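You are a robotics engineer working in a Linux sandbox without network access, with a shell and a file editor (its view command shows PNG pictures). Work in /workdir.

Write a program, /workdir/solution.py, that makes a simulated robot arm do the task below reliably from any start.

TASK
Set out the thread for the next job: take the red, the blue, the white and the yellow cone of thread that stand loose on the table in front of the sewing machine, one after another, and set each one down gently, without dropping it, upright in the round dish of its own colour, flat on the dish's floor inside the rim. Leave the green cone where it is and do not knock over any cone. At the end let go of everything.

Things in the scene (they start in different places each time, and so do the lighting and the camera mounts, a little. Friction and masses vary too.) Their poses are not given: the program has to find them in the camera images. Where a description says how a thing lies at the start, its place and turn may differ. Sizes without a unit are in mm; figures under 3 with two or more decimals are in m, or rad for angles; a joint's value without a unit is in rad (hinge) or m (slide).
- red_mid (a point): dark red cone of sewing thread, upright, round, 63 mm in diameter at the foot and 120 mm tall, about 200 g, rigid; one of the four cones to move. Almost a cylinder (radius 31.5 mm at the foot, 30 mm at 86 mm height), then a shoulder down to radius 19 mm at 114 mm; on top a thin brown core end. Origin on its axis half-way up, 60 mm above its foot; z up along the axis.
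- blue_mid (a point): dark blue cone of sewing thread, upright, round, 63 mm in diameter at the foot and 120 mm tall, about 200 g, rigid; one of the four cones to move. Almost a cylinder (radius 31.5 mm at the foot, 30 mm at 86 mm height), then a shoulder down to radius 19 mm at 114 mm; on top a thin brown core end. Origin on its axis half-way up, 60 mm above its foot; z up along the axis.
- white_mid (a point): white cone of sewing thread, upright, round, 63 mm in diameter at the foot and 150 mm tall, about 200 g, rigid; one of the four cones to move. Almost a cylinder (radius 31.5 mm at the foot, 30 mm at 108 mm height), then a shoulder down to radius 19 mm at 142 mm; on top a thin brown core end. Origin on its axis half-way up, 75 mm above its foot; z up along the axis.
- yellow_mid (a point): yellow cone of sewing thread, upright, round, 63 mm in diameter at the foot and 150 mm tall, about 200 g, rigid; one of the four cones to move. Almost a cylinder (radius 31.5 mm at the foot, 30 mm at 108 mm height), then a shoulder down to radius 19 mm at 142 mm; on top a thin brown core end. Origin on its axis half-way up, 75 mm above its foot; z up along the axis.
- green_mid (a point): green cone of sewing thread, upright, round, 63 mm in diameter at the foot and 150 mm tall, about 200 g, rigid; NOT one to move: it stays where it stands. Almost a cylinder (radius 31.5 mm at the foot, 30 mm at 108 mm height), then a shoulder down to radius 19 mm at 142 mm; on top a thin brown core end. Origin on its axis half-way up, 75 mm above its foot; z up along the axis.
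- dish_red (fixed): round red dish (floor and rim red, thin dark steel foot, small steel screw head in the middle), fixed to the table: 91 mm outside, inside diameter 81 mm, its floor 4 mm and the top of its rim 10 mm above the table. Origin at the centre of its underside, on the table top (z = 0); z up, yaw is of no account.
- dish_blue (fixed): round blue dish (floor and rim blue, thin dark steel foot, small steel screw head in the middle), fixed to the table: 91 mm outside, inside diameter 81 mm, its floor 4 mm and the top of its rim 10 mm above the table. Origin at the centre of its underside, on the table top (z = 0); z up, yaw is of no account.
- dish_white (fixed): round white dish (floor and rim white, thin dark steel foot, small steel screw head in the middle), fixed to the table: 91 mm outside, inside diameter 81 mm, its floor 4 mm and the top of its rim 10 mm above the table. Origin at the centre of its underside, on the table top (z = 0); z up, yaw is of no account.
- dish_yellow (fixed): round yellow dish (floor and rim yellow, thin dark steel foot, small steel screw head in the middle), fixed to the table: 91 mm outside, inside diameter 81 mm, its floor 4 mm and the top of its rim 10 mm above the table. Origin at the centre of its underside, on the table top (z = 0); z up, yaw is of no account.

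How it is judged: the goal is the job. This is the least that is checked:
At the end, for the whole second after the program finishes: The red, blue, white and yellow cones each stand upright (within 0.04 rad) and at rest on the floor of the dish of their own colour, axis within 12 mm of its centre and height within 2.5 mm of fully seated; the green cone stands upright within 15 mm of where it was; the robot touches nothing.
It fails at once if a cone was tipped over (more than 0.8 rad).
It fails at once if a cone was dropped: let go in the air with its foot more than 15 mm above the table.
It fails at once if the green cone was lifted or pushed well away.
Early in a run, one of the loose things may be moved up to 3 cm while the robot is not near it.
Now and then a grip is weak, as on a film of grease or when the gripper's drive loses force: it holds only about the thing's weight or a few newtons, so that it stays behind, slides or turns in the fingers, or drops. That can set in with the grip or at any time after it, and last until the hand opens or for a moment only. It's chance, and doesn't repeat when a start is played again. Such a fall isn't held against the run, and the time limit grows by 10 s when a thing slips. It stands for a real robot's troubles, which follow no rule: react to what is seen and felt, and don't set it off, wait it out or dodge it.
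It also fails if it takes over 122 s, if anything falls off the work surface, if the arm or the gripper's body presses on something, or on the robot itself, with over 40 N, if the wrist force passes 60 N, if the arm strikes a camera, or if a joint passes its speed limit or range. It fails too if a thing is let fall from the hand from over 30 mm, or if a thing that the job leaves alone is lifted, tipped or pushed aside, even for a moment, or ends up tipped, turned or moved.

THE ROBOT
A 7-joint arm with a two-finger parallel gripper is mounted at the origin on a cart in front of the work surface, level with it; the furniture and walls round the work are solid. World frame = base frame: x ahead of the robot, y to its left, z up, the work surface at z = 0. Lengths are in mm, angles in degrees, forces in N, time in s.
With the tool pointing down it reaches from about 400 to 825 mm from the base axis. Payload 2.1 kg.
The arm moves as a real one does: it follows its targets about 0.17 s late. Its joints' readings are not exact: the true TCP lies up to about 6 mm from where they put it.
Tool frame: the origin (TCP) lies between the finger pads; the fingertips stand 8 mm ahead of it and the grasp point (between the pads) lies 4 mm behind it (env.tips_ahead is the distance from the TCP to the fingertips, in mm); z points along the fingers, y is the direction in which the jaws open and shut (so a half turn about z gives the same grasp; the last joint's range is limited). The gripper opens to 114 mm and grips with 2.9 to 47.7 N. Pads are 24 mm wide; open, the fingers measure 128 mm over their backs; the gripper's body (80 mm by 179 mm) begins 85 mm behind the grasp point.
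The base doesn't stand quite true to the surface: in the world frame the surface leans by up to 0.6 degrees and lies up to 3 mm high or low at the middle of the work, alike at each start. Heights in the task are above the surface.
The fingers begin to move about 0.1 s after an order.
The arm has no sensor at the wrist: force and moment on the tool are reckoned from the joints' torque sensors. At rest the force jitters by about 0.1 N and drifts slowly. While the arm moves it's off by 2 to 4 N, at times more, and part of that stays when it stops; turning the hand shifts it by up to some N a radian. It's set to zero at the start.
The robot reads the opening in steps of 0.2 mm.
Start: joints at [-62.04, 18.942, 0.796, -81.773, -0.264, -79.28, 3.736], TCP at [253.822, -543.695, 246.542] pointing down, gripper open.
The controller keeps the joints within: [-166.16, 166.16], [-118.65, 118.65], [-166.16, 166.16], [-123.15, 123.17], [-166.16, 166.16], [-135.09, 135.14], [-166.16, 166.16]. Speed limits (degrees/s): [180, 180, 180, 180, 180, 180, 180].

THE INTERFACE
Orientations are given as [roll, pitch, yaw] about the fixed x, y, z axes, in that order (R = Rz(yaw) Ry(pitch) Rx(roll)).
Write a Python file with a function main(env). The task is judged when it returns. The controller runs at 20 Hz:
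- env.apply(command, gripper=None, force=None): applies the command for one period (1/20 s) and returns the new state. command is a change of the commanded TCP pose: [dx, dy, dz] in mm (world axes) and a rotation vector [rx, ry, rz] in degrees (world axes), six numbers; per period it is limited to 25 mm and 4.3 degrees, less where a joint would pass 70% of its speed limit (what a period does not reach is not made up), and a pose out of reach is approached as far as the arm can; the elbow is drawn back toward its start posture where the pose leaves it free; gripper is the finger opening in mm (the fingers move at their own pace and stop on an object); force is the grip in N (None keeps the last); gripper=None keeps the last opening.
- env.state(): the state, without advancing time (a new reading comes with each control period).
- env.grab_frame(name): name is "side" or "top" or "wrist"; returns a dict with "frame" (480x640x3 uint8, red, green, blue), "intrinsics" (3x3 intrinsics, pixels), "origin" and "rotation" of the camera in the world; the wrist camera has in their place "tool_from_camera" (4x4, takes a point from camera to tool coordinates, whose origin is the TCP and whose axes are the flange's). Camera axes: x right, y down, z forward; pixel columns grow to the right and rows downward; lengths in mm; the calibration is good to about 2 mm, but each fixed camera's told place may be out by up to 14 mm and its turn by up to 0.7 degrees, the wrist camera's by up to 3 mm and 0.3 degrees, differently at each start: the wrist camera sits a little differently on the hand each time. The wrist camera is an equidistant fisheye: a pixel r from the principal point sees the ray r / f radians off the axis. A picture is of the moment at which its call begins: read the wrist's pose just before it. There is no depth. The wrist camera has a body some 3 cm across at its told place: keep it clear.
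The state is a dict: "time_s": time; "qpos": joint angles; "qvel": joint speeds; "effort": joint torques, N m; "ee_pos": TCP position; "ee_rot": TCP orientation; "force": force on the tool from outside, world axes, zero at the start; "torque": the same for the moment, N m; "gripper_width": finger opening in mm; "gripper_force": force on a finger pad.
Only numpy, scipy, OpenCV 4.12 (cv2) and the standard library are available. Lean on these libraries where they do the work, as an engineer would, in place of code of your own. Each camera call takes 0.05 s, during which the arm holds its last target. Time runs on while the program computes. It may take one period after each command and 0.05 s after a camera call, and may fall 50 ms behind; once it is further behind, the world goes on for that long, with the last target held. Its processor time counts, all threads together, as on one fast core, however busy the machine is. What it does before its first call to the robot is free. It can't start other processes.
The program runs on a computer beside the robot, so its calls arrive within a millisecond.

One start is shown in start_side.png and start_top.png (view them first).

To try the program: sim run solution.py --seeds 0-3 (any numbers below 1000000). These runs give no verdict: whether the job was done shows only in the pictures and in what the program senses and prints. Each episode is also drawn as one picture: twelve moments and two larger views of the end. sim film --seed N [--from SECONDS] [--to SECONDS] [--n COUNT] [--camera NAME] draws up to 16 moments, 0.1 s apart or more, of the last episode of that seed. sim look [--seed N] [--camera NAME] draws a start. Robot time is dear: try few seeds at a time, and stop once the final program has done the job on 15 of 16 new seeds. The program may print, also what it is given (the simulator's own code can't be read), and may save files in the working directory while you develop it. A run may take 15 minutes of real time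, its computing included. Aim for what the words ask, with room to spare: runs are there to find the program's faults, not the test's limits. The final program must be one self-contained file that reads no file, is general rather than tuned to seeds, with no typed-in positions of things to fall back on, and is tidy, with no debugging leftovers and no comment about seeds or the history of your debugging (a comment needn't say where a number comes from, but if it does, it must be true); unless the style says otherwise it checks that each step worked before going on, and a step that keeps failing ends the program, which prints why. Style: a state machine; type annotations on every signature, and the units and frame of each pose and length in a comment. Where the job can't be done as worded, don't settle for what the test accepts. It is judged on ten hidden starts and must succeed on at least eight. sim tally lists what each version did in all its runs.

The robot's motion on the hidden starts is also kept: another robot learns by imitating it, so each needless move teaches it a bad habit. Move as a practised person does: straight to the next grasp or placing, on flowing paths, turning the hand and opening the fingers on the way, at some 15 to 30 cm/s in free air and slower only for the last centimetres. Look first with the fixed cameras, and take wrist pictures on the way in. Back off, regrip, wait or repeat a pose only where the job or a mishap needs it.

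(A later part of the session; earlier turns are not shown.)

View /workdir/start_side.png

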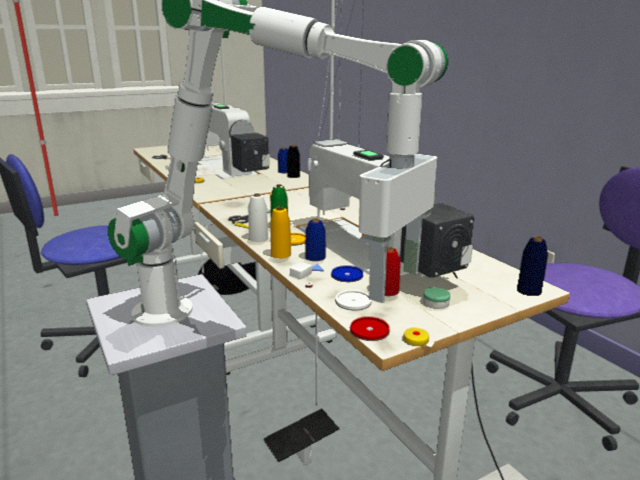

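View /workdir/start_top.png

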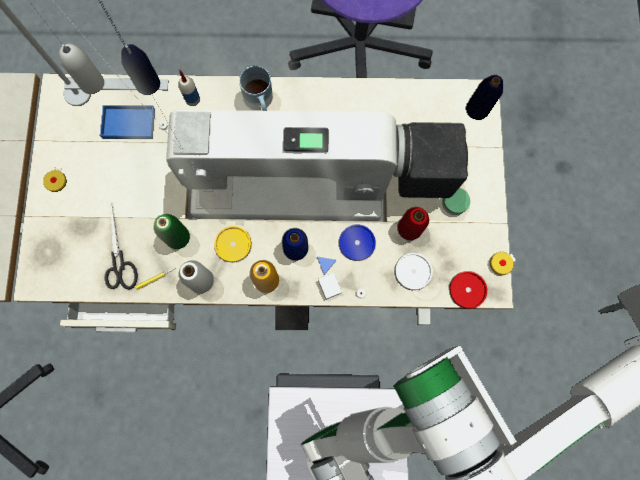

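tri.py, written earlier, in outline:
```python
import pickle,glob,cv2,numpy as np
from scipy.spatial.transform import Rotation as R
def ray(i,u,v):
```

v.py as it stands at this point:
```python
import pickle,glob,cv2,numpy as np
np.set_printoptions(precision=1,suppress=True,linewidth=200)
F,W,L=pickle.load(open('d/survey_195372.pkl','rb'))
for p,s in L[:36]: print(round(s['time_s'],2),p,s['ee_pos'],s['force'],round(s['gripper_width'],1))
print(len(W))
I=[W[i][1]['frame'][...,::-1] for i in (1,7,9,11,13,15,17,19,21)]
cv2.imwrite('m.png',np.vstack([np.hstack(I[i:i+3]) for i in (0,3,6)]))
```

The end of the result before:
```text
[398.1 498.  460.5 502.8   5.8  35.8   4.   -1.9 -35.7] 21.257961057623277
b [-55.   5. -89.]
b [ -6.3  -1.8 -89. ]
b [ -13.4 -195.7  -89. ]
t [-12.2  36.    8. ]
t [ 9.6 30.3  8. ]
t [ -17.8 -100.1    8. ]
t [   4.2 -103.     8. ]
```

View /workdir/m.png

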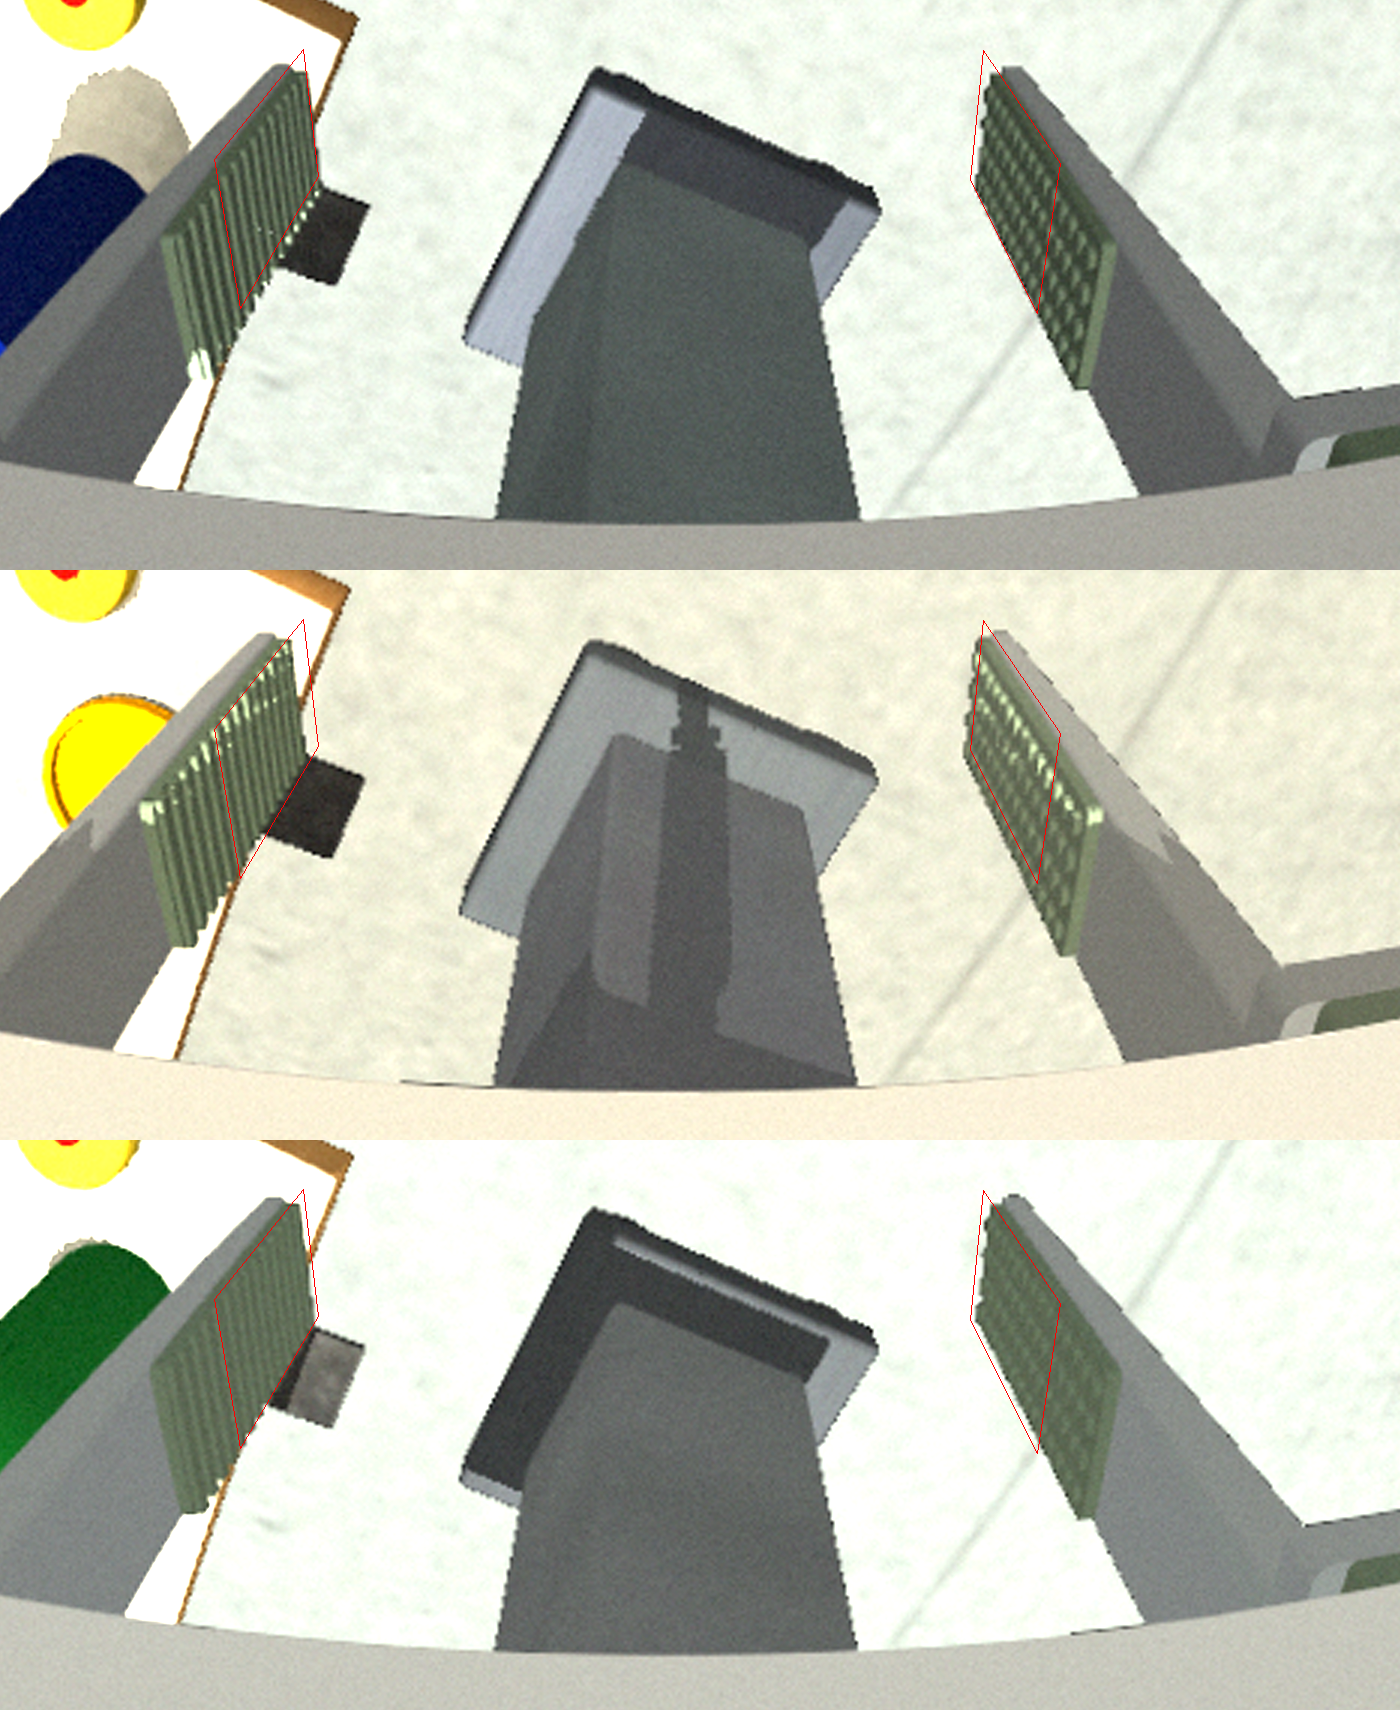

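```bash
cd /workdir; mkdir -p src; cat > src/a_head.py <<'E'
"""Set the red, blue, white and yellow cones of thread in the dishes of their colours.

The top camera finds the cones and dishes; wrist pictures taken on the way refine their places
and watch the cone in the fingers.  The job itself is the state machine in class Job.

Units are mm, degrees, N and s.  Frames: "world" is the robot's base frame; "tool" has its origin
at the TCP, z along the fingers, y along the jaws' travel and x toward the wrist camera; a thing's
"own" frame has its origin at the centre of its foot and z up its axis.
A hand pose is [x, y, z, yaw, lean]: the TCP (mm, world), the heading of the tool's x axis, and
the tilt about the jaws' axis that draws the wrist back from that heading (degrees).
"""
from dataclasses import dataclass, field
from enum import Enum, auto
from typing import Any, Callable, Iterator, Optional

import cv2
import numpy as np
from scipy.optimize import least_squares
from scipy.spatial.transform import Rotation

Array = np.ndarray
UP = np.array([0.0, 0.0, 1.0])

# The things (mm, own frame).
TO_MOVE = ("red", "blue", "white", "yellow")
CONE_HEIGHT = {"red": 120.0, "blue": 120.0, "yellow": 150.0, "green": 150.0, "white": 150.0}
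CONE_RADIUS, SHOULDER_RADIUS, TOP_RADIUS, CORE_RADIUS = 31.5, 30.0, 19.0, 11.0
SHOULDER_AT, TOP_AT = 0.72, 0.95  # shares of the cone's height
DISH_RADIUS, DISH_INNER_RADIUS, SCREW_RADIUS = 45.5, 40.5, 5.5
DISH_FLOOR, DISH_HEIGHT = 4.0, 10.0
HSV_RANGES = {  # OpenCV's scales: hue 0..180, saturation and value 0..255
    "red": [((0, 100, 12), (9, 255, 255)), ((168, 100, 12), (180, 255, 255))],
    "yellow": [((13, 125, 40), (36, 255, 255))],
    "green": [((45, 100, 10), (88, 255, 255))],
    "blue": [((105, 100, 10), (132, 255, 255))],
    "white": [((0, 0, 45), (180, 70, 255))],
}

# The workstation's furniture (mm, world): the free strip of table lies between these.
TABLE_EDGE_X = 335.0
MACHINE_X, MACHINE_TOP = 580.0, 300.0  # the sewing machine's front, knobs included, and its top
STRIP_HALF_LENGTH = 600.0

# The hand (mm, tool) and the arm.
TIPS_AHEAD = 8.0
PAD_HALF_WIDTH, PAD_Z = 11.0, (-50.0, 6.0)
FINGER_HALF_WIDTH, FINGER_THICKNESS = 13.0, 14.0
BODY_HALF_X, BODY_HALF_Y, BODY_Z = 40.0, 89.5, -89.0
CAMERA_AT, CAMERA_RADIUS = np.array([80.0, 5.0, -171.0]), 15.0
BODY_EDGE = np.array([8.0, 0.0, -89.0])  # the body hides what lies behind this line along y
E
cat > src/b_vision.py <<'E'


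# ---------------------------------------------------------------------------------- seeing

def circle(radius: float, z: float, count: int) -> Array:
    """Points round the z axis (mm)."""
    angle = np.linspace(0.0, 2.0 * np.pi, count, endpoint=False)
    return np.column_stack([radius * np.cos(angle), radius * np.sin(angle), np.full(count, z)])


@dataclass(eq=False)
class Thing:
    """A cone or a dish: its shape and the estimate of its place."""
    colour: str
    height: float  # mm
    pos: Array = field(default_factory=lambda: np.zeros(3))  # centre of the foot (mm, world)
    cov: Optional[Array] = None  # of pos (mm^2); None until the wrist camera has seen it there
    overhead: Optional[Array] = None  # where the top camera put it (mm, that camera's world)

    @property
    def is_cone(self) -> bool:
        return self.height > DISH_HEIGHT

    @property
    def name(self) -> str:
        return f"{self.colour} {'cone' if self.is_cone else 'dish'}"

    def profile(self) -> list[tuple[float, float]]:
        """Radius and height of the outer surface, from the foot up (mm, own frame)."""
        if not self.is_cone:
            return [(DISH_RADIUS, 0.0), (DISH_RADIUS, DISH_HEIGHT)]
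        return [(CONE_RADIUS, 0.0), (SHOULDER_RADIUS, SHOULDER_AT * self.height),
                (TOP_RADIUS, TOP_AT * self.height), (CORE_RADIUS, self.height)]

    def hull(self) -> Array:
        """Points that span the solid (mm, own frame)."""
        return np.vstack([circle(r, z, 16) for r, z in self.profile()])

    def coloured(self, eye: Array) -> Array:
        """Points that show the thing's colour to a camera at eye (both mm, own frame)."""
        if not self.is_cone:
            return np.vstack([circle(17.0, DISH_FLOOR, 6), circle(33.0, DISH_FLOOR, 12)])
        points = np.vstack([circle(r, share * self.height, 16)
                            for r, share in ((28.0, 0.15), (28.0, 0.45), (26.0, 0.75))])
        return points[points[:, :2] @ eye[:2] > 10.0 * np.linalg.norm(eye[:2])]

    def edges(self, eye: Array) -> tuple[Array, Array]:
        """Points on the edges a camera at eye sees, and their tangents (mm, own frame)."""
        rim = circle(1.0, 0.0, 48)
        along = np.cross(UP, rim)
        points, tangents = [], []

        def ring(radius: float, z: float, part: Any) -> None:
            points.append((radius * rim + z * UP)[part])
            tangents.append(along[part])

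        if not self.is_cone:
            ring(DISH_RADIUS, DISH_HEIGHT, slice(None))
            ring(DISH_INNER_RADIUS, DISH_HEIGHT, slice(None, None, 2))
            ring(SCREW_RADIUS, DISH_FLOOR, slice(None, None, 3))
            return np.vstack(points), np.vstack(tangents)
        foot, shoulder, top, core = self.profile()
        facing = []
        for (r0, z0), (r1, z1), count in ((foot, shoulder, 12), (shoulder, top, 4)):
            graze = r0 + (r1 - r0) * (eye[2] - z0) / (z1 - z0)
            facing.append(rim @ eye > graze)
            if abs(graze) < 0.9 * np.linalg.norm(eye[:2]):
                for side in (-1.0, 1.0):
                    angle = (np.arctan2(eye[1], eye[0])
                             + side * np.arccos(graze / np.linalg.norm(eye[:2])))
                    out = np.array([np.cos(angle), np.sin(angle), 0.0])
                    low, high = r0 * out + z0 * UP, r1 * out + z1 * UP
                    points.append(np.linspace(low, high, count))
                    tangents.append(np.tile((high - low) / (z1 - z0), (count, 1)))
        ring(*foot, facing[0] | (eye[2] < 0.0))
        ring(*shoulder, facing[0] != facing[1])
        if eye[2] > self.height:
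            ring(*top, slice(None, None, 2))
            ring(core[0], 0.5 * (top[1] + core[1]), slice(None, None, 3))
        else:
            ring(*top, facing[1])
        return np.vstack(points), np.vstack(tangents)


@dataclass
class Sighting:
    """A thing as fitted to one picture."""
    pos: Array  # centre of the foot (mm, world)
    rot: Array  # world from own frame
    score: float  # share of the visible edges that were found, times the share of right colour


class View:
    """One picture with its camera's pose, and the fitting of known shapes to it."""

    def __init__(self, shot: dict, origin: Array, rot: Array, fisheye: bool) -> None:
        self.origin, self.rot = origin, rot  # mm, world; world from camera
        self.fisheye = fisheye
        intrinsics = np.asarray(shot["intrinsics"])
        self.focal, self.centre = intrinsics[0, 0], intrinsics[:2, 2]  # pixels
        smooth = cv2.GaussianBlur(np.ascontiguousarray(shot["frame"]), (3, 3), 0.7)
        self.hsv = cv2.cvtColor(smooth, cv2.COLOR_RGB2HSV)
        self.image = smooth.astype(np.float32)
        self.clear = np.ones(smooth.shape[:2], np.uint8)  # 0 where the hand hides the scene
        self._masks: dict[str, Array] = {}
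        self._directions: Optional[Array] = None

    def project(self, points: Array) -> Array:
        """Pixels of points (mm, world)."""
        local = (points - self.origin) @ self.rot
        if self.fisheye:
            off_axis = np.hypot(local[..., 0], local[..., 1]) + 1e-9
            scale = np.arctan2(off_axis, local[..., 2]) / off_axis
        else:
            scale = 1.0 / local[..., 2]
        return self.centre + self.focal * scale[..., None] * local[..., :2]

    @staticmethod
    def sample(image: Array, pixels: Array) -> Array:
        """The image's values at a 2-D array of pixels; zero outside it."""
        return cv2.remap(image, np.ascontiguousarray(pixels, np.float32), None, cv2.INTER_LINEAR)

    def without(self, solids: list[Array]) -> Array:
        """Mask of the pixels hidden neither by the hand nor by convex solids (mm, world)."""
        clear = self.clear.copy()
        for solid in solids:
            outline = cv2.convexHull(self.project(solid).round().astype(np.int32))
            cv2.fillConvexPoly(clear, outline, 0)
            cv2.polylines(clear, [outline], True, 0, 5 if self.fisheye else 1)
        return clear

    def colour_mask(self, colour: str) -> Array:
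        if colour not in self._masks:
            self._masks[colour] = sum(cv2.inRange(self.hsv, low, high) // 255
                                      for low, high in HSV_RANGES[colour])
        return self._masks[colour]

    def directions(self) -> Array:
        """Per pixel, cosine and sine of twice the gradient's angle, fading where it is faint."""
        if self._directions is None:
            image = cv2.pyrDown(self.image) if self.fisheye else self.image
            gx, gy = (cv2.Sobel(image, cv2.CV_32F, d, 1 - d, scale=0.125) for d in (1, 0))
            xx, xy, yy = (cv2.GaussianBlur(cv2.transform(m, np.ones((1, 3))), (3, 3), 0.7)
                          for m in (gx * gx, gx * gy, gy * gy))
            total = xx + yy + 40.0
            self._directions = cv2.resize(cv2.merge([(xx - yy) / total, 2.0 * xy / total]),
                                          self.clear.shape[::-1])
        return self._directions

    def across(self, points: Array, tangents: Array) -> tuple[Array, Array]:
        """Pixels of edge points (mm, world) and the edges' unit normals in the picture."""
        pixels = self.project(points)
        along = self.project(points + tangents) - pixels
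        along /= np.linalg.norm(along, axis=1, keepdims=True) + 1e-9
        return pixels, along[:, ::-1] * [1.0, -1.0]

    def edge_match(self, points: Array, tangents: Array, shifts: Array, clear: Array) -> Array:
        """How well the picture's edges follow the given ones after each shift (mm, world)."""
        nx, ny = self.across(points, tangents)[1].T
        pixels = self.project(points + shifts[:, None])
        found, seen = self.sample(self.directions(), pixels), self.sample(clear, pixels)
        match = found[..., 0] * (nx * nx - ny * ny) + found[..., 1] * (2.0 * nx * ny)
        return (match * seen).sum(1) / np.maximum(seen.sum(1), 0.6 * len(points))

    def colour_match(self, colour: str, points: Array, shifts: Array, clear: Array) -> Array:
        """Share of the visible points that have the colour, after each shift (mm, world)."""
        pixels = self.project(points + shifts[:, None])
        seen = self.sample(clear, pixels)
        return ((self.sample(self.colour_mask(colour), pixels) * seen).sum(1)
                / np.maximum(seen.sum(1), 3))

    def search(self, thing: Thing, pos: Array, rot: Array, shifts: Array,
               clear: Array) -> Sighting:
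        """The best of the places pos + shifts (mm, world) for a thing turned by rot."""
        eye = (self.origin - pos) @ rot
        colour = self.colour_match(thing.colour, thing.coloured(eye) @ rot.T + pos, shifts, clear)
        shifts, colour = shifts[colour > 0.6], colour[colour > 0.6]
        if not len(shifts):
            return Sighting(pos, rot, 0.0)
        points, tangents = thing.edges(eye)
        score = colour * self.edge_match(points @ rot.T + pos, tangents @ rot.T, shifts, clear)
        return Sighting(pos + shifts[score.argmax()], rot, float(score.max()))

    def fit(self, thing: Thing, pos: Array, rot: Array, clear: Array,
            tilt_play: float = 0.0) -> Sighting:
        """Pull a thing's edges onto the picture's, from a pose a few mm out (mm, world).

        tilt_play (degrees) is the turn that is as likely as a shift of a few mm.
        """
        play = np.r_[4.0, 4.0, 2.0, np.full(3, np.radians(tilt_play))]
        for reach in (6.0, 4.0, 2.5, 2.5) if self.fisheye else (2.0, 1.5):  # pixels
            eye = (self.origin - pos) @ rot
            points, tangents = (part @ rot.T for part in thing.edges(eye))
            pixels, normals = self.across(points + pos, tangents)
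            steps = np.arange(-reach - 0.5, reach + 0.6, 0.5)
            lines = pixels[:, None] + steps[:, None] * normals[:, None]
            seen = self.sample(clear, lines).all(1)
            if seen.mean() < 0.35:
                return Sighting(pos, rot, 0.0)
            values = self.sample(self.image, lines)
            contrast = np.linalg.norm(values[:, 2:] - values[:, :-2], axis=2)
            pull = (contrast * np.exp(-0.5 * (steps[1:-1] / reach) ** 2)) ** 6 + 1e-9
            miss = pull @ steps[1:-1] / pull.sum(1)
            found = seen & (contrast.max(1) > 5.0)
            moves = np.concatenate([np.broadcast_to(np.eye(3)[:, None], (3, *points.shape)),
                                    np.cross(np.eye(3)[:, None], points)]) * play[:, None, None]
            jac = ((self.project(points + pos + 0.01 * moves) - pixels) * normals).sum(2) / 0.01
            weighted = jac * found / (1.0 + (miss / (0.4 * reach)) ** 2)
            step = play * np.linalg.solve(weighted @ jac.T + 4.0 * np.eye(6), weighted @ miss)
            pos, rot = pos + step[:3], Rotation.from_rotvec(step[3:]).as_matrix() @ rot
        colour = self.colour_match(thing.colour, thing.coloured(eye) @ rot.T, pos[None], clear)[0]
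        return Sighting(pos, rot, float(colour * (found & (abs(miss) < 1.2)).sum() / seen.sum()))


def grid(reach: float, step: float) -> Array:
    """Shifts that fill a square in the xy plane (mm)."""
    line = np.arange(-reach, reach + 0.5 * step, step)
    return np.stack(np.meshgrid(line, line, [0.0]), -1).reshape(-1, 3)


def fixed_view(shot: dict) -> View:
    rot = Rotation.from_euler("xyz", shot["rotation"], degrees=True).as_matrix()
    return View(shot, np.asarray(shot["origin"], float), rot, fisheye=False)


def tool_frame(state: dict) -> tuple[Array, Array]:
    """The TCP (mm, world) and the rotation world from tool."""
    return (np.asarray(state["ee_pos"], float),
            Rotation.from_euler("xyz", state["ee_rot"], degrees=True).as_matrix())


def wrist_view(shot: dict, state: dict, mount_error: Array) -> View:
    """A wrist picture with the hand masked out; mount_error (mm, tool) corrects the camera."""
    tcp, rot = tool_frame(state)
    mount = np.asarray(shot["tool_from_camera"])
    view = View(shot, tcp + rot @ (mount[:3, 3] + mount_error), rot @ mount[:3, :3], fisheye=True)
    inner = 0.5 * state["gripper_width"]
    finger = np.array([[x, inner + y, z] for x in (-FINGER_HALF_WIDTH, FINGER_HALF_WIDTH)
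                       for y, z in ((0.0, TIPS_AHEAD), (0.5 * FINGER_THICKNESS, TIPS_AHEAD),
                                    (0.0, BODY_Z), (FINGER_THICKNESS, BODY_Z))])
    view.clear = view.without([tcp + finger * [1.0, side, 1.0] @ rot.T for side in (-1.0, 1.0)])
    edge = BODY_EDGE + np.outer(np.linspace(-200.0, 200.0, 21), [0.0, 1.0, 0.0])
    rows, columns = view.clear.shape
    body = np.vstack([view.project(tcp + edge @ rot.T), [[columns, rows], [0, rows]]])
    cv2.fillPoly(view.clear, [body.astype(np.int32)], 0)
    return view


def find_mount_error(shot: dict, state: dict) -> Array:
    """How far the wrist camera sits from its told place (mm, tool), from where it sees the pads."""
    view = wrist_view(shot, state, np.zeros(3))
    tcp, rot = tool_frame(state)
    points, tangents = [], []
    for y in np.array([-0.5, 0.5]) * (state["gripper_width"] + 1.0):
        corners = np.array([[PAD_HALF_WIDTH, y, PAD_Z[0]], [PAD_HALF_WIDTH, y, PAD_Z[1]],
                            [-PAD_HALF_WIDTH, y, PAD_Z[1]], [-PAD_HALF_WIDTH, y, PAD_Z[0]]])
        for start, end in zip(corners, np.roll(corners, -1, axis=0)):
            points.append(np.linspace(start, end, 16)[1:-1])
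            tangents.append(np.tile((end - start) / 50.0, (14, 1)))
    shifts = grid(5.0, 0.25)
    match = view.edge_match(tcp + np.vstack(points) @ rot.T, np.vstack(tangents) @ rot.T,
                            shifts @ rot.T, np.ones_like(view.clear))
    return -shifts[match >= match.max() - 0.03].mean(0)


def scan_strip(view: View, thing: Thing, others: list[Array]) -> Sighting:
    """The best place for an upright thing on the whole strip, away from others (mm, world)."""
    best, tile = Sighting(thing.pos, np.eye(3), 0.0), grid(54.0, 3.0)
    for x in np.linspace(TABLE_EDGE_X, MACHINE_X, 9)[[2, 4, 6]]:
        for y in np.arange(50.0 - STRIP_HALF_LENGTH, STRIP_HALF_LENGTH, 100.0):
            centre, shifts = np.array([x, y, 0.0]), tile
            for other in others:
                if np.linalg.norm(other - centre) < 150.0:
                    shifts = shifts[np.linalg.norm(shifts + centre - other, axis=1) > 55.0]
            if len(shifts):
                best = max(best, view.search(thing, centre, np.eye(3), shifts, view.clear),
                           key=lambda sighting: sighting.score)
    return view.search(thing, best.pos, np.eye(3), grid(9.0, 1.0), view.clear)
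E
cat > t1.py <<'E'
exec(open('src/a_head.py').read()+open('src/b_vision.py').read())
import pickle,glob,time
cv2.setNumThreads(1)
np.set_printoptions(precision=1,suppress=True,linewidth=200)
def detect(shot):
    v=fixed_view(shot);T=[];o=[]
    for c,h in CONE_HEIGHT.items():
        for t in ([Thing(c,10.)] if c in TO_MOVE else [])+[Thing(c,h)]:
            s=scan_strip(v,t,[x.pos for x in T]);t.pos=s.pos;T.append(t)
            o.append(f'{c[0]}{"c" if t.is_cone else "d"} {s.score:.2f}/{scan_strip(v,t,[x.pos for x in T]).score:.2f}')
    print(*o);return T
for f in glob.glob('d/start*'):
    s,F=pickle.load(open(f,'rb'));t0=time.process_time();detect(F['top']);print((time.process_time()-t0)/2,find_mount_error(F['wrist'],s))
F,W,L=pickle.load(open('d/survey_195372.pkl','rb'))
T=detect(F['top'])
print(np.array([find_mount_error(c,s)[:2] for s,c in W]).T)
ims={i:W[i][1]['frame'][...,::-1].copy() for i in range(22)}
for t in T:
    print(t.name,t.pos)
    for i,(s,c) in enumerate(W):
        t0=time.process_time();v=wrist_view(c,s,find_mount_error(*W[0][::-1]));t0=time.process_time()
        a=v.search(t,t.pos,np.eye(3),grid(45,3),v.clear);t1=time.process_time();b=v.fit(t,a.pos,np.eye(3),v.clear);t2=time.process_time()
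        if a.score>.3:
            print('  ',i,a.pos,round(a.score,2),b.pos,round(b.score,2),round(t1-t0,3),round(t2-t1,3))
            for p in v.project(t.edges(v.origin-b.pos)[0]+b.pos): cv2.circle(ims[i],tuple(p.round().astype(int)),1,(255,0,255),-1)
        ims[i][cv2.Canny(v.clear*255,1,2)>0]=(0,255,0)
cv2.imwrite('m.png',np.vstack([np.hstack([ims[i] for i in r]) for r in((9,13),(19,21))]))
E
OMP_NUM_THREADS=1 OPENBLAS_NUM_THREADS=1 python3 t1.py
cat > geo2.py <<'E'
from tri import *
from scipy.optimize import least_squares
S=[s for _,s in L]
P=np.array([s['ee_pos'] for s in S]);Q=np.array([s['qpos'] for s in S]);RR=R.from_euler('xyz',[s['ee_rot'] for s in S],degrees=True)
import itertools
for sg in itertools.product([1],[1],[1,-1],[1,-1],[1,-1],[1,-1],[1]):
  def fk(p):
    Rm=R.identity(len(Q));x=np.zeros((len(Q),3))
    offs=[[0,0,p[0]],[0,0,0],[p[4],p[7],p[1]],[p[5],0,0],[0,p[8],p[2]],[p[6],0,0],[0,0,p[3]]]
    for j,a in enumerate('zyzyzyz'):
        Rm=Rm*R.from_euler(a,sg[j]*Q[:,j],degrees=True);x=x+Rm.apply(offs[j])
    return x
  r=least_squares(lambda p:np.r_[(fk(p)-P).ravel(),.001*p[4:]],[300,500,500,400,0,0,0,0,0])
  if np.abs(r.fun).max()<25: print(sg,r.x,np.abs(r.fun).max())
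E
python3 geo2.py
```

View /workdir/m.png

```text
rd 0.91/0.39 rc 0.94/0.94 bd 0.92/0.34 bc 0.93/0.93 yd 0.88/0.39 yc 0.92/0.09 gc 0.85/0.85 wd 0.77/0.39 wc 0.93/0.29
0.7742337054999999 [-0.7 -0.2 -0. ]
rd 0.90/0.51 rc 0.92/0.92 bd 0.92/0.34 bc 0.89/0.89 yd 0.89/0.43 yc 0.90/0.21 gc 0.90/0.90 wd 0.76/0.50 wc 0.75/0.31
0.7893032425000001 [ 1.2 -1.5 -0. ]
rd 0.89/0.35 rc 0.87/0.87 bd 0.90/0.40 bc 0.90/0.90 yd 0.90/0.46 yc 0.91/0.21 gc 0.93/0.93 wd 0.82/0.41 wc 0.89/0.33
0.9204915215000002 [ 2.2 -1.3 -0. ]
rd 0.89/0.33 rc 0.92/0.92 bd 0.92/0.38 bc 0.89/0.89 yd 0.91/0.49 yc 0.90/0.23 gc 0.88/0.88 wd 0.76/0.39 wc 0.89/0.29
0.7756520500000001 [ 2.   2.1 -0. ]
rd 0.93/0.37 rc 0.95/0.95 bd 0.93/0.43 bc 0.93/0.93 yd 0.91/0.40 yc 0.92/0.22 gc 0.94/0.94 wd 0.67/0.44 wc 0.95/0.32
[[-0.7 -0.8 -1.1 -0.9 -0.8 -0.8 -0.7 -1.7 -1.5 -0.7 -0.6 -0.7 -0.8 -0.9 -1.  -0.7 -0.5 -0.3 -0.7 -1.  -0.9 -1.2]
 [-1.1 -1.2 -1.1 -1.1 -0.9 -0.9 -0.8 -0.6 -0.3 -0.7 -0.8 -0.9 -0.9 -1.3 -1.2 -1.1 -0.9 -0.5 -1.  -1.1 -1.  -1.3]]
red dish [387.2 328.    0. ]
   10 [399.2 322.    0. ] 0.4 [399.2 320.6   0. ] 0.47 0.008 0.002
   11 [396.2 322.    0. ] 0.61 [399.1 320.9   1. ] 0.5 0.007 0.002
   12 [396.2 325.    0. ] 0.77 [398.8 322.9  -0.6] 0.55 0.008 0.002
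   13 [399.2 322.    0. ] 0.92 [400.7 320.8   2. ] 0.73 0.008 0.002
   14 [399.2 322.    0. ] 0.92 [400.1 322.    1. ] 0.74 0.006 0.002
   15 [399.2 322.    0. ] 0.88 [399.5 323.8  -0.7] 0.8 0.006 0.002
   16 [399.2 325.    0. ] 0.87 [399.2 324.4  -1.4] 0.83 0.006 0.002
   17 [399.2 325.    0. ] 0.88 [399.2 325.7  -0.1] 0.78 0.008 0.002
   18 [399.2 325.    0. ] 0.87 [398.9 324.5  -1.3] 0.81 0.007 0.002
   19 [399.2 322.    0. ] 0.94 [398.7 322.8  -1.8] 0.81 0.007 0.002
   20 [399.2 322.    0. ] 0.82 [400.  321.    0.8] 0.64 0.007 0.002
red cone [455.5 213.    0. ]
   8 [455.5 216.    0. ] 0.37 [455.5 216.    0. ] 0.0 0.005 0.001
   9 [461.5 222.    0. ] 0.71 [459.7 225.3  -0.5] 1.0 0.008 0.003
   10 [461.5 222.    0. ] 0.81 [459.1 226.9  -3.5] 0.93 0.008 0.003
   11 [458.5 222.    0. ] 0.85 [458.6 226.5  -4.4] 0.93 0.007 0.003
   12 [461.5 222.    0. ] 0.86 [458.4 226.2  -4.8] 0.91 0.007 0.003
   13 [458.5 225.    0. ] 0.94 [458.  225.4  -3.6] 0.92 0.007 0.003
   14 [458.5 225.    0. ] 0.93 [458.  224.8  -3. ] 0.89 0.005 0.002
   15 [458.5 225.    0. ] 0.93 [457.7 224.2  -3. ] 0.91 0.006 0.002
   16 [458.5 225.    0. ] 0.92 [457.5 223.8  -3.9] 0.95 0.007 0.003
   17 [458.5 225.    0. ] 0.91 [457.4 223.4  -3.5] 0.93 0.006 0.003
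   18 [458.5 225.    0. ] 0.91 [457.2 223.4  -3.9] 0.93 0.007 0.003
   19 [458.5 225.    0. ] 0.94 [457.4 224.   -4.3] 0.91 0.005 0.002
   20 [461.5 222.    0. ] 0.88 [458.3 226.   -4.9] 0.9 0.006 0.003
blue dish [484.8  92.    0. ]
   5 [499.8  80.    0. ] 0.63 [499.8  78.4   0.4] 0.59 0.008 0.002
   6 [493.8  83.    0. ] 0.48 [494.9  80.5  -0.6] 0.34 0.007 0.002
   7 [499.8  77.    0. ] 0.57 [498.6  78.8   3.6] 0.52 0.006 0.002
   8 [499.8  86.    0. ] 0.67 [498.9  85.3  -0.7] 0.54 0.006 0.002
   9 [496.8  83.    0. ] 0.9 [498.5  81.2   2.9] 0.76 0.006 0.002
   10 [496.8  83.    0. ] 0.92 [498.2  82.7   1.5] 0.8 0.007 0.002
   11 [496.8  83.    0. ] 0.92 [497.5  85.1  -2.7] 0.75 0.006 0.002
   12 [496.8  86.    0. ] 0.92 [497.2  85.8  -4.3] 0.78 0.007 0.002
   13 [496.8  86.    0. ] 0.93 [497.   85.8  -4.1] 0.81 0.006 0.002
   14 [496.8  86.    0. ] 0.93 [497.   86.5  -1.9] 0.81 0.006 0.002
   15 [496.8  86.    0. ] 0.92 [497.   89.1   1.7] 0.75 0.006 0.002
   16 [496.8  86.    0. ] 0.91 [496.9  90.    2.3] 0.72 0.007 0.002
   17 [496.8  86.    0. ] 0.89 [496.8  91.3   2.7] 0.61 0.006 0.002
   18 [496.8  86.    0. ] 0.91 [496.6  90.6   2.6] 0.64 0.005 0.002
   19 [496.8  86.    0. ] 0.91 [496.   87.7   1. ] 0.79 0.007 0.002
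   20 [496.8  86.    0. ] 0.93 [497.   85.8  -5.7] 0.93 0.006 0.002
   21 [499.8  86.    0. ] 0.88 [498.7  81.3   2.8] 0.66 0.008 0.002
blue cone [ 480.8 -224.     0. ]
   0 [ 495.8 -239.     0. ] 0.78 [ 496.9 -234.    -0.7] 1.0 0.008 0.003
   4 [ 489.8 -236.     0. ] 0.45 [ 489.8 -236.     0. ] 0.0 0.006 0.0
   5 [ 495.8 -233.     0. ] 0.86 [ 496.4 -233.5   -0.6] 0.98 0.006 0.003
   6 [ 492.8 -236.     0. ] 0.92 [ 496.2 -232.3   -4. ] 0.91 0.006 0.003
   7 [ 495.8 -230.     0. ] 0.65 [ 493.9 -232.7   -0.5] 0.44 0.005 0.002
   8 [ 495.8 -230.     0. ] 0.52 [ 493.6 -233.1   -2.8] 0.2 0.004 0.002
   9 [ 492.8 -242.     0. ] 0.34 [ 492.8 -237.8    2. ] 0.1 0.005 0.002
   20 [ 492.8 -242.     0. ] 0.47 [ 492.  -234.3   -2.4] 0.44 0.005 0.003
yellow dish [ 382.2 -299.     0. ]
   0 [ 394.2 -311.     0. ] 0.9 [ 393.8 -314.4    1.4] 0.67 0.007 0.002
   1 [ 394.2 -311.     0. ] 0.92 [ 395.4 -310.5   -2. ] 0.58 0.008 0.002
   2 [ 394.2 -311.     0. ] 0.92 [ 396.1 -309.8   -2.7] 0.6 0.007 0.002
   3 [ 394.2 -311.     0. ] 0.91 [ 395.4 -310.1   -2.2] 0.57 0.006 0.002
   4 [ 394.2 -311.     0. ] 0.92 [ 392.2 -311.9    0.5] 0.62 0.006 0.002
   5 [ 394.2 -308.     0. ] 0.91 [ 393.1 -310.5    0.3] 0.82 0.007 0.002
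   6 [ 394.2 -308.     0. ] 0.92 [ 394.8 -308.4   -3.4] 0.82 0.006 0.002
   7 [ 394.2 -308.     0. ] 0.85 [ 394.7 -308.    -3.9] 0.84 0.005 0.002
   8 [ 394.2 -308.     0. ] 0.86 [ 394.8 -307.8   -2.7] 0.85 0.007 0.002
   9 [ 394.2 -308.     0. ] 0.91 [ 395.1 -305.9   -0.6] 0.76 0.006 0.002
   10 [ 394.2 -308.     0. ] 0.91 [ 395.3 -304.9   -0.2] 0.83 0.006 0.002
   11 [ 394.2 -308.     0. ] 0.88 [ 394.3 -304.2   -0.3] 0.82 0.006 0.002
   12 [ 391.2 -308.     0. ] 0.87 [ 393.5 -305.1   -0.8] 0.78 0.006 0.002
   13 [ 394.2 -302.     0. ] 0.71 [ 395.  -299.3   -0.2] 0.71 0.007 0.002
   20 [ 391.2 -308.     0. ] 0.86 [ 392.7 -306.5   -1.9] 0.76 0.007 0.002
   21 [ 394.2 -308.     0. ] 0.91 [ 395.8 -305.8   -1. ] 0.77 0.006 0.002
yellow cone [478.5 -51.    0. ]
   4 [484.5 -66.    0. ] 0.32 [484.5 -66.    0. ] 0.0 0.006 0.001
   5 [490.5 -63.    0. ] 0.71 [495.2 -58.1   0.2] 1.0 0.008 0.003
   6 [493.5 -60.    0. ] 0.77 [494.7 -56.8  -0.8] 1.0 0.007 0.003
   7 [493.5 -60.    0. ] 0.89 [493.2 -55.2  -4.7] 0.91 0.006 0.002
   8 [493.5 -60.    0. ] 0.87 [492.8 -55.5  -4.2] 0.92 0.006 0.003
   9 [493.5 -60.    0. ] 0.94 [492.1 -56.3  -5.2] 0.92 0.006 0.003
   10 [493.5 -57.    0. ] 0.93 [491.9 -56.9  -4.2] 0.86 0.006 0.002
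   11 [490.5 -57.    0. ] 0.91 [491.3 -58.1  -3.4] 0.84 0.006 0.003
   12 [490.5 -57.    0. ] 0.92 [491.  -58.6  -4.8] 0.91 0.006 0.003
   13 [490.5 -57.    0. ] 0.91 [490.8 -59.6  -4.6] 0.95 0.007 0.003
   14 [490.5 -57.    0. ] 0.87 [490.7 -59.7  -4. ] 0.95 0.007 0.003
   15 [493.5 -57.    0. ] 0.66 [490.6 -58.3  -0.5] 1.0 0.008 0.003
   16 [490.5 -54.    0. ] 0.53 [490.5 -54.    0. ] 0.0 0.007 0.001
   18 [490.5 -57.    0. ] 0.58 [490.3 -58.3  -0.4] 1.0 0.007 0.003
   19 [490.5 -63.    0. ] 0.66 [490.1 -57.7   1.4] 0.72 0.008 0.003
   20 [493.5 -57.    0. ] 0.9 [491.1 -59.3  -5.5] 0.9 0.007 0.003
   21 [493.5 -60.    0. ] 0.92 [493.2 -56.4  -5.2] 0.85 0.006 0.003
green cone [514.8 420.    0. ]
   11 [526.8 411.    0. ] 0.49 [526.8 411.    0. ] 0.0 0.007 0.001
   12 [526.8 414.    0. ] 0.65 [527.  417.9  -0.6] 1.0 0.008 0.003
   13 [526.8 417.    0. ] 0.83 [526.7 419.7  -3.8] 0.93 0.007 0.003
   14 [526.8 414.    0. ] 0.88 [526.5 419.5  -4. ] 0.9 0.006 0.002
   15 [526.8 417.    0. ] 0.94 [526.2 419.   -4.4] 0.89 0.005 0.003
   16 [526.8 417.    0. ] 0.93 [526.1 418.5  -4.3] 0.85 0.006 0.003
   17 [523.8 417.    0. ] 0.88 [525.7 417.7  -4.9] 0.8 0.005 0.002
   18 [526.8 420.    0. ] 0.76 [525.8 418.3  -2.3] 0.62 0.005 0.002
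   19 [523.8 414.    0. ] 0.53 [523.8 414.    0. ] 0.0 0.006 0.0
   20 [526.8 414.    0. ] 0.66 [526.8 418.2  -0.9] 1.0 0.008 0.002
white dish [ 412.5 -132.     0. ]
   0 [ 415.5 -150.     0. ] 0.34 [ 415.5 -150.     0. ] 0.0 0.008 0.0
   1 [ 415.5 -159.     0. ] 0.47 [ 417.8 -156.4    1.1] 0.39 0.009 0.002
   2 [ 424.5 -147.     0. ] 0.51 [ 425.3 -145.9    0.5] 0.6 0.009 0.002
   3 [ 415.5 -156.     0. ] 0.59 [ 419.4 -155.1    0.2] 0.56 0.011 0.002
   4 [ 424.5 -144.     0. ] 0.76 [ 427.4 -142.4   -4.6] 0.58 0.01 0.002
   5 [ 424.5 -144.     0. ] 0.77 [ 424.7 -145.1   -2.8] 0.72 0.009 0.002
   6 [ 424.5 -144.     0. ] 0.78 [ 425.3 -144.1   -3.9] 0.67 0.009 0.002
   7 [ 424.5 -144.     0. ] 0.79 [ 425.2 -142.2   -5.9] 0.52 0.01 0.002
   8 [ 424.5 -144.     0. ] 0.77 [ 424.7 -141.7   -6.4] 0.53 0.009 0.002
   9 [ 424.5 -141.     0. ] 0.75 [ 424.5 -140.8   -5.7] 0.84 0.009 0.002
   10 [ 424.5 -141.     0. ] 0.73 [ 424.2 -141.2   -6.6] 0.76 0.009 0.002
   11 [ 424.5 -141.     0. ] 0.74 [ 424.3 -141.5   -6.3] 0.53 0.01 0.002
   12 [ 424.5 -141.     0. ] 0.74 [ 424.1 -140.7   -5.3] 0.55 0.009 0.002
   13 [ 421.5 -141.     0. ] 0.46 [ 422.9 -141.4   -4.9] 0.41 0.008 0.002
   14 [ 424.5 -141.     0. ] 0.45 [ 424.4 -141.6   -3.6] 0.37 0.009 0.002
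   15 [ 421.5 -138.     0. ] 0.44 [ 423.8 -140.1   -0.2] 0.57 0.01 0.002
   16 [ 421.5 -126.     0. ] 0.38 [ 421.5 -126.     0. ] 0.0 0.009 0.0
   18 [ 424.5 -144.     0. ] 0.53 [ 423.8 -143.    -2.2] 0.54 0.01 0.002
   20 [ 424.5 -141.     0. ] 0.5 [ 422.7 -143.4   -6.7] 0.53 0.01 0.002
   21 [ 424.5 -141.     0. ] 0.72 [ 424.5 -140.8   -7.1] 0.9 0.01 0.002
white cone [380.2 165.    0. ]
   6 [389.2 153.    0. ] 0.6 [392.8 155.8   0.4] 0.97 0.011 0.003
   7 [392.2 156.    0. ] 0.5 [392.2 156.    0. ] 0.0 0.01 0.001
   8 [392.2 156.    0. ] 0.6 [392.8 158.2   0.1] 1.0 0.012 0.003
   9 [392.2 156.    0. ] 0.78 [392.4 160.1  -1.5] 0.9 0.011 0.003
   10 [392.2 156.    0. ] 0.85 [392.  160.3  -2.3] 0.84 0.01 0.003
   11 [392.2 159.    0. ] 0.87 [391.1 160.8  -3.3] 0.87 0.012 0.003
   12 [392.2 159.    0. ] 0.92 [391.2 160.3  -2.6] 0.9 0.01 0.003
   13 [392.2 159.    0. ] 0.87 [390.5 160.1  -3.8] 0.84 0.011 0.003
   14 [392.2 159.    0. ] 0.81 [390.4 159.9  -3.2] 0.82 0.011 0.003
   15 [392.2 162.    0. ] 0.85 [390.6 160.   -2.5] 0.86 0.01 0.003
   16 [389.2 162.    0. ] 0.76 [390.  159.1  -3.8] 0.83 0.011 0.003
   17 [386.2 159.    0. ] 0.6 [388.7 157.2  -3.8] 0.67 0.011 0.003
   18 [389.2 162.    0. ] 0.66 [389.7 159.   -3.3] 0.8 0.011 0.003
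   19 [392.2 159.    0. ] 0.84 [389.7 159.   -3.7] 0.91 0.011 0.003
   20 [392.2 159.    0. ] 0.9 [390.5 160.6  -3.7] 0.94 0.013 0.003
(1, 1, 1, 1, 1, -1, 1) [ -68.4  272.5  530.3   48.1  897.4   78.   113.5 -230.6  192.7] 22.694747024393678
(1, 1, 1, 1, -1, 1, 1) [ -71.6  282.2  367.2  119.3  892.7  252.5   34.   118.4 -155.9] 23.487438883813184
(1, 1, 1, 1, -1, -1, 1) [-112.4  354.6  550.    75.7  891.1    6.9  137.1  143.4 -182.4] 24.145120673118527
(1, 1, 1, -1, 1, 1, 1) [-108.3  494.1  459.7   -8.1    1.8   19.8    3.1  -11.7  -26.4] 21.453140374685233
(1, 1, 1, -1, 1, -1, 1) [398.2 498.  460.5 502.9   5.8  35.8   4.   -1.9 -35.7] 21.257953998700714
(1, 1, 1, -1, -1, 1, 1) [ -35.5  494.5  510.7   45.6    5.8  156.3  -49.1 -109.8   71.5] 20.919714552524226
(1, 1, 1, -1, -1, -1, 1) [-115.5  493.8  460.2  -15.8    6.6   36.7    2.3  -79.3   41.3] 21.46405788556001
```

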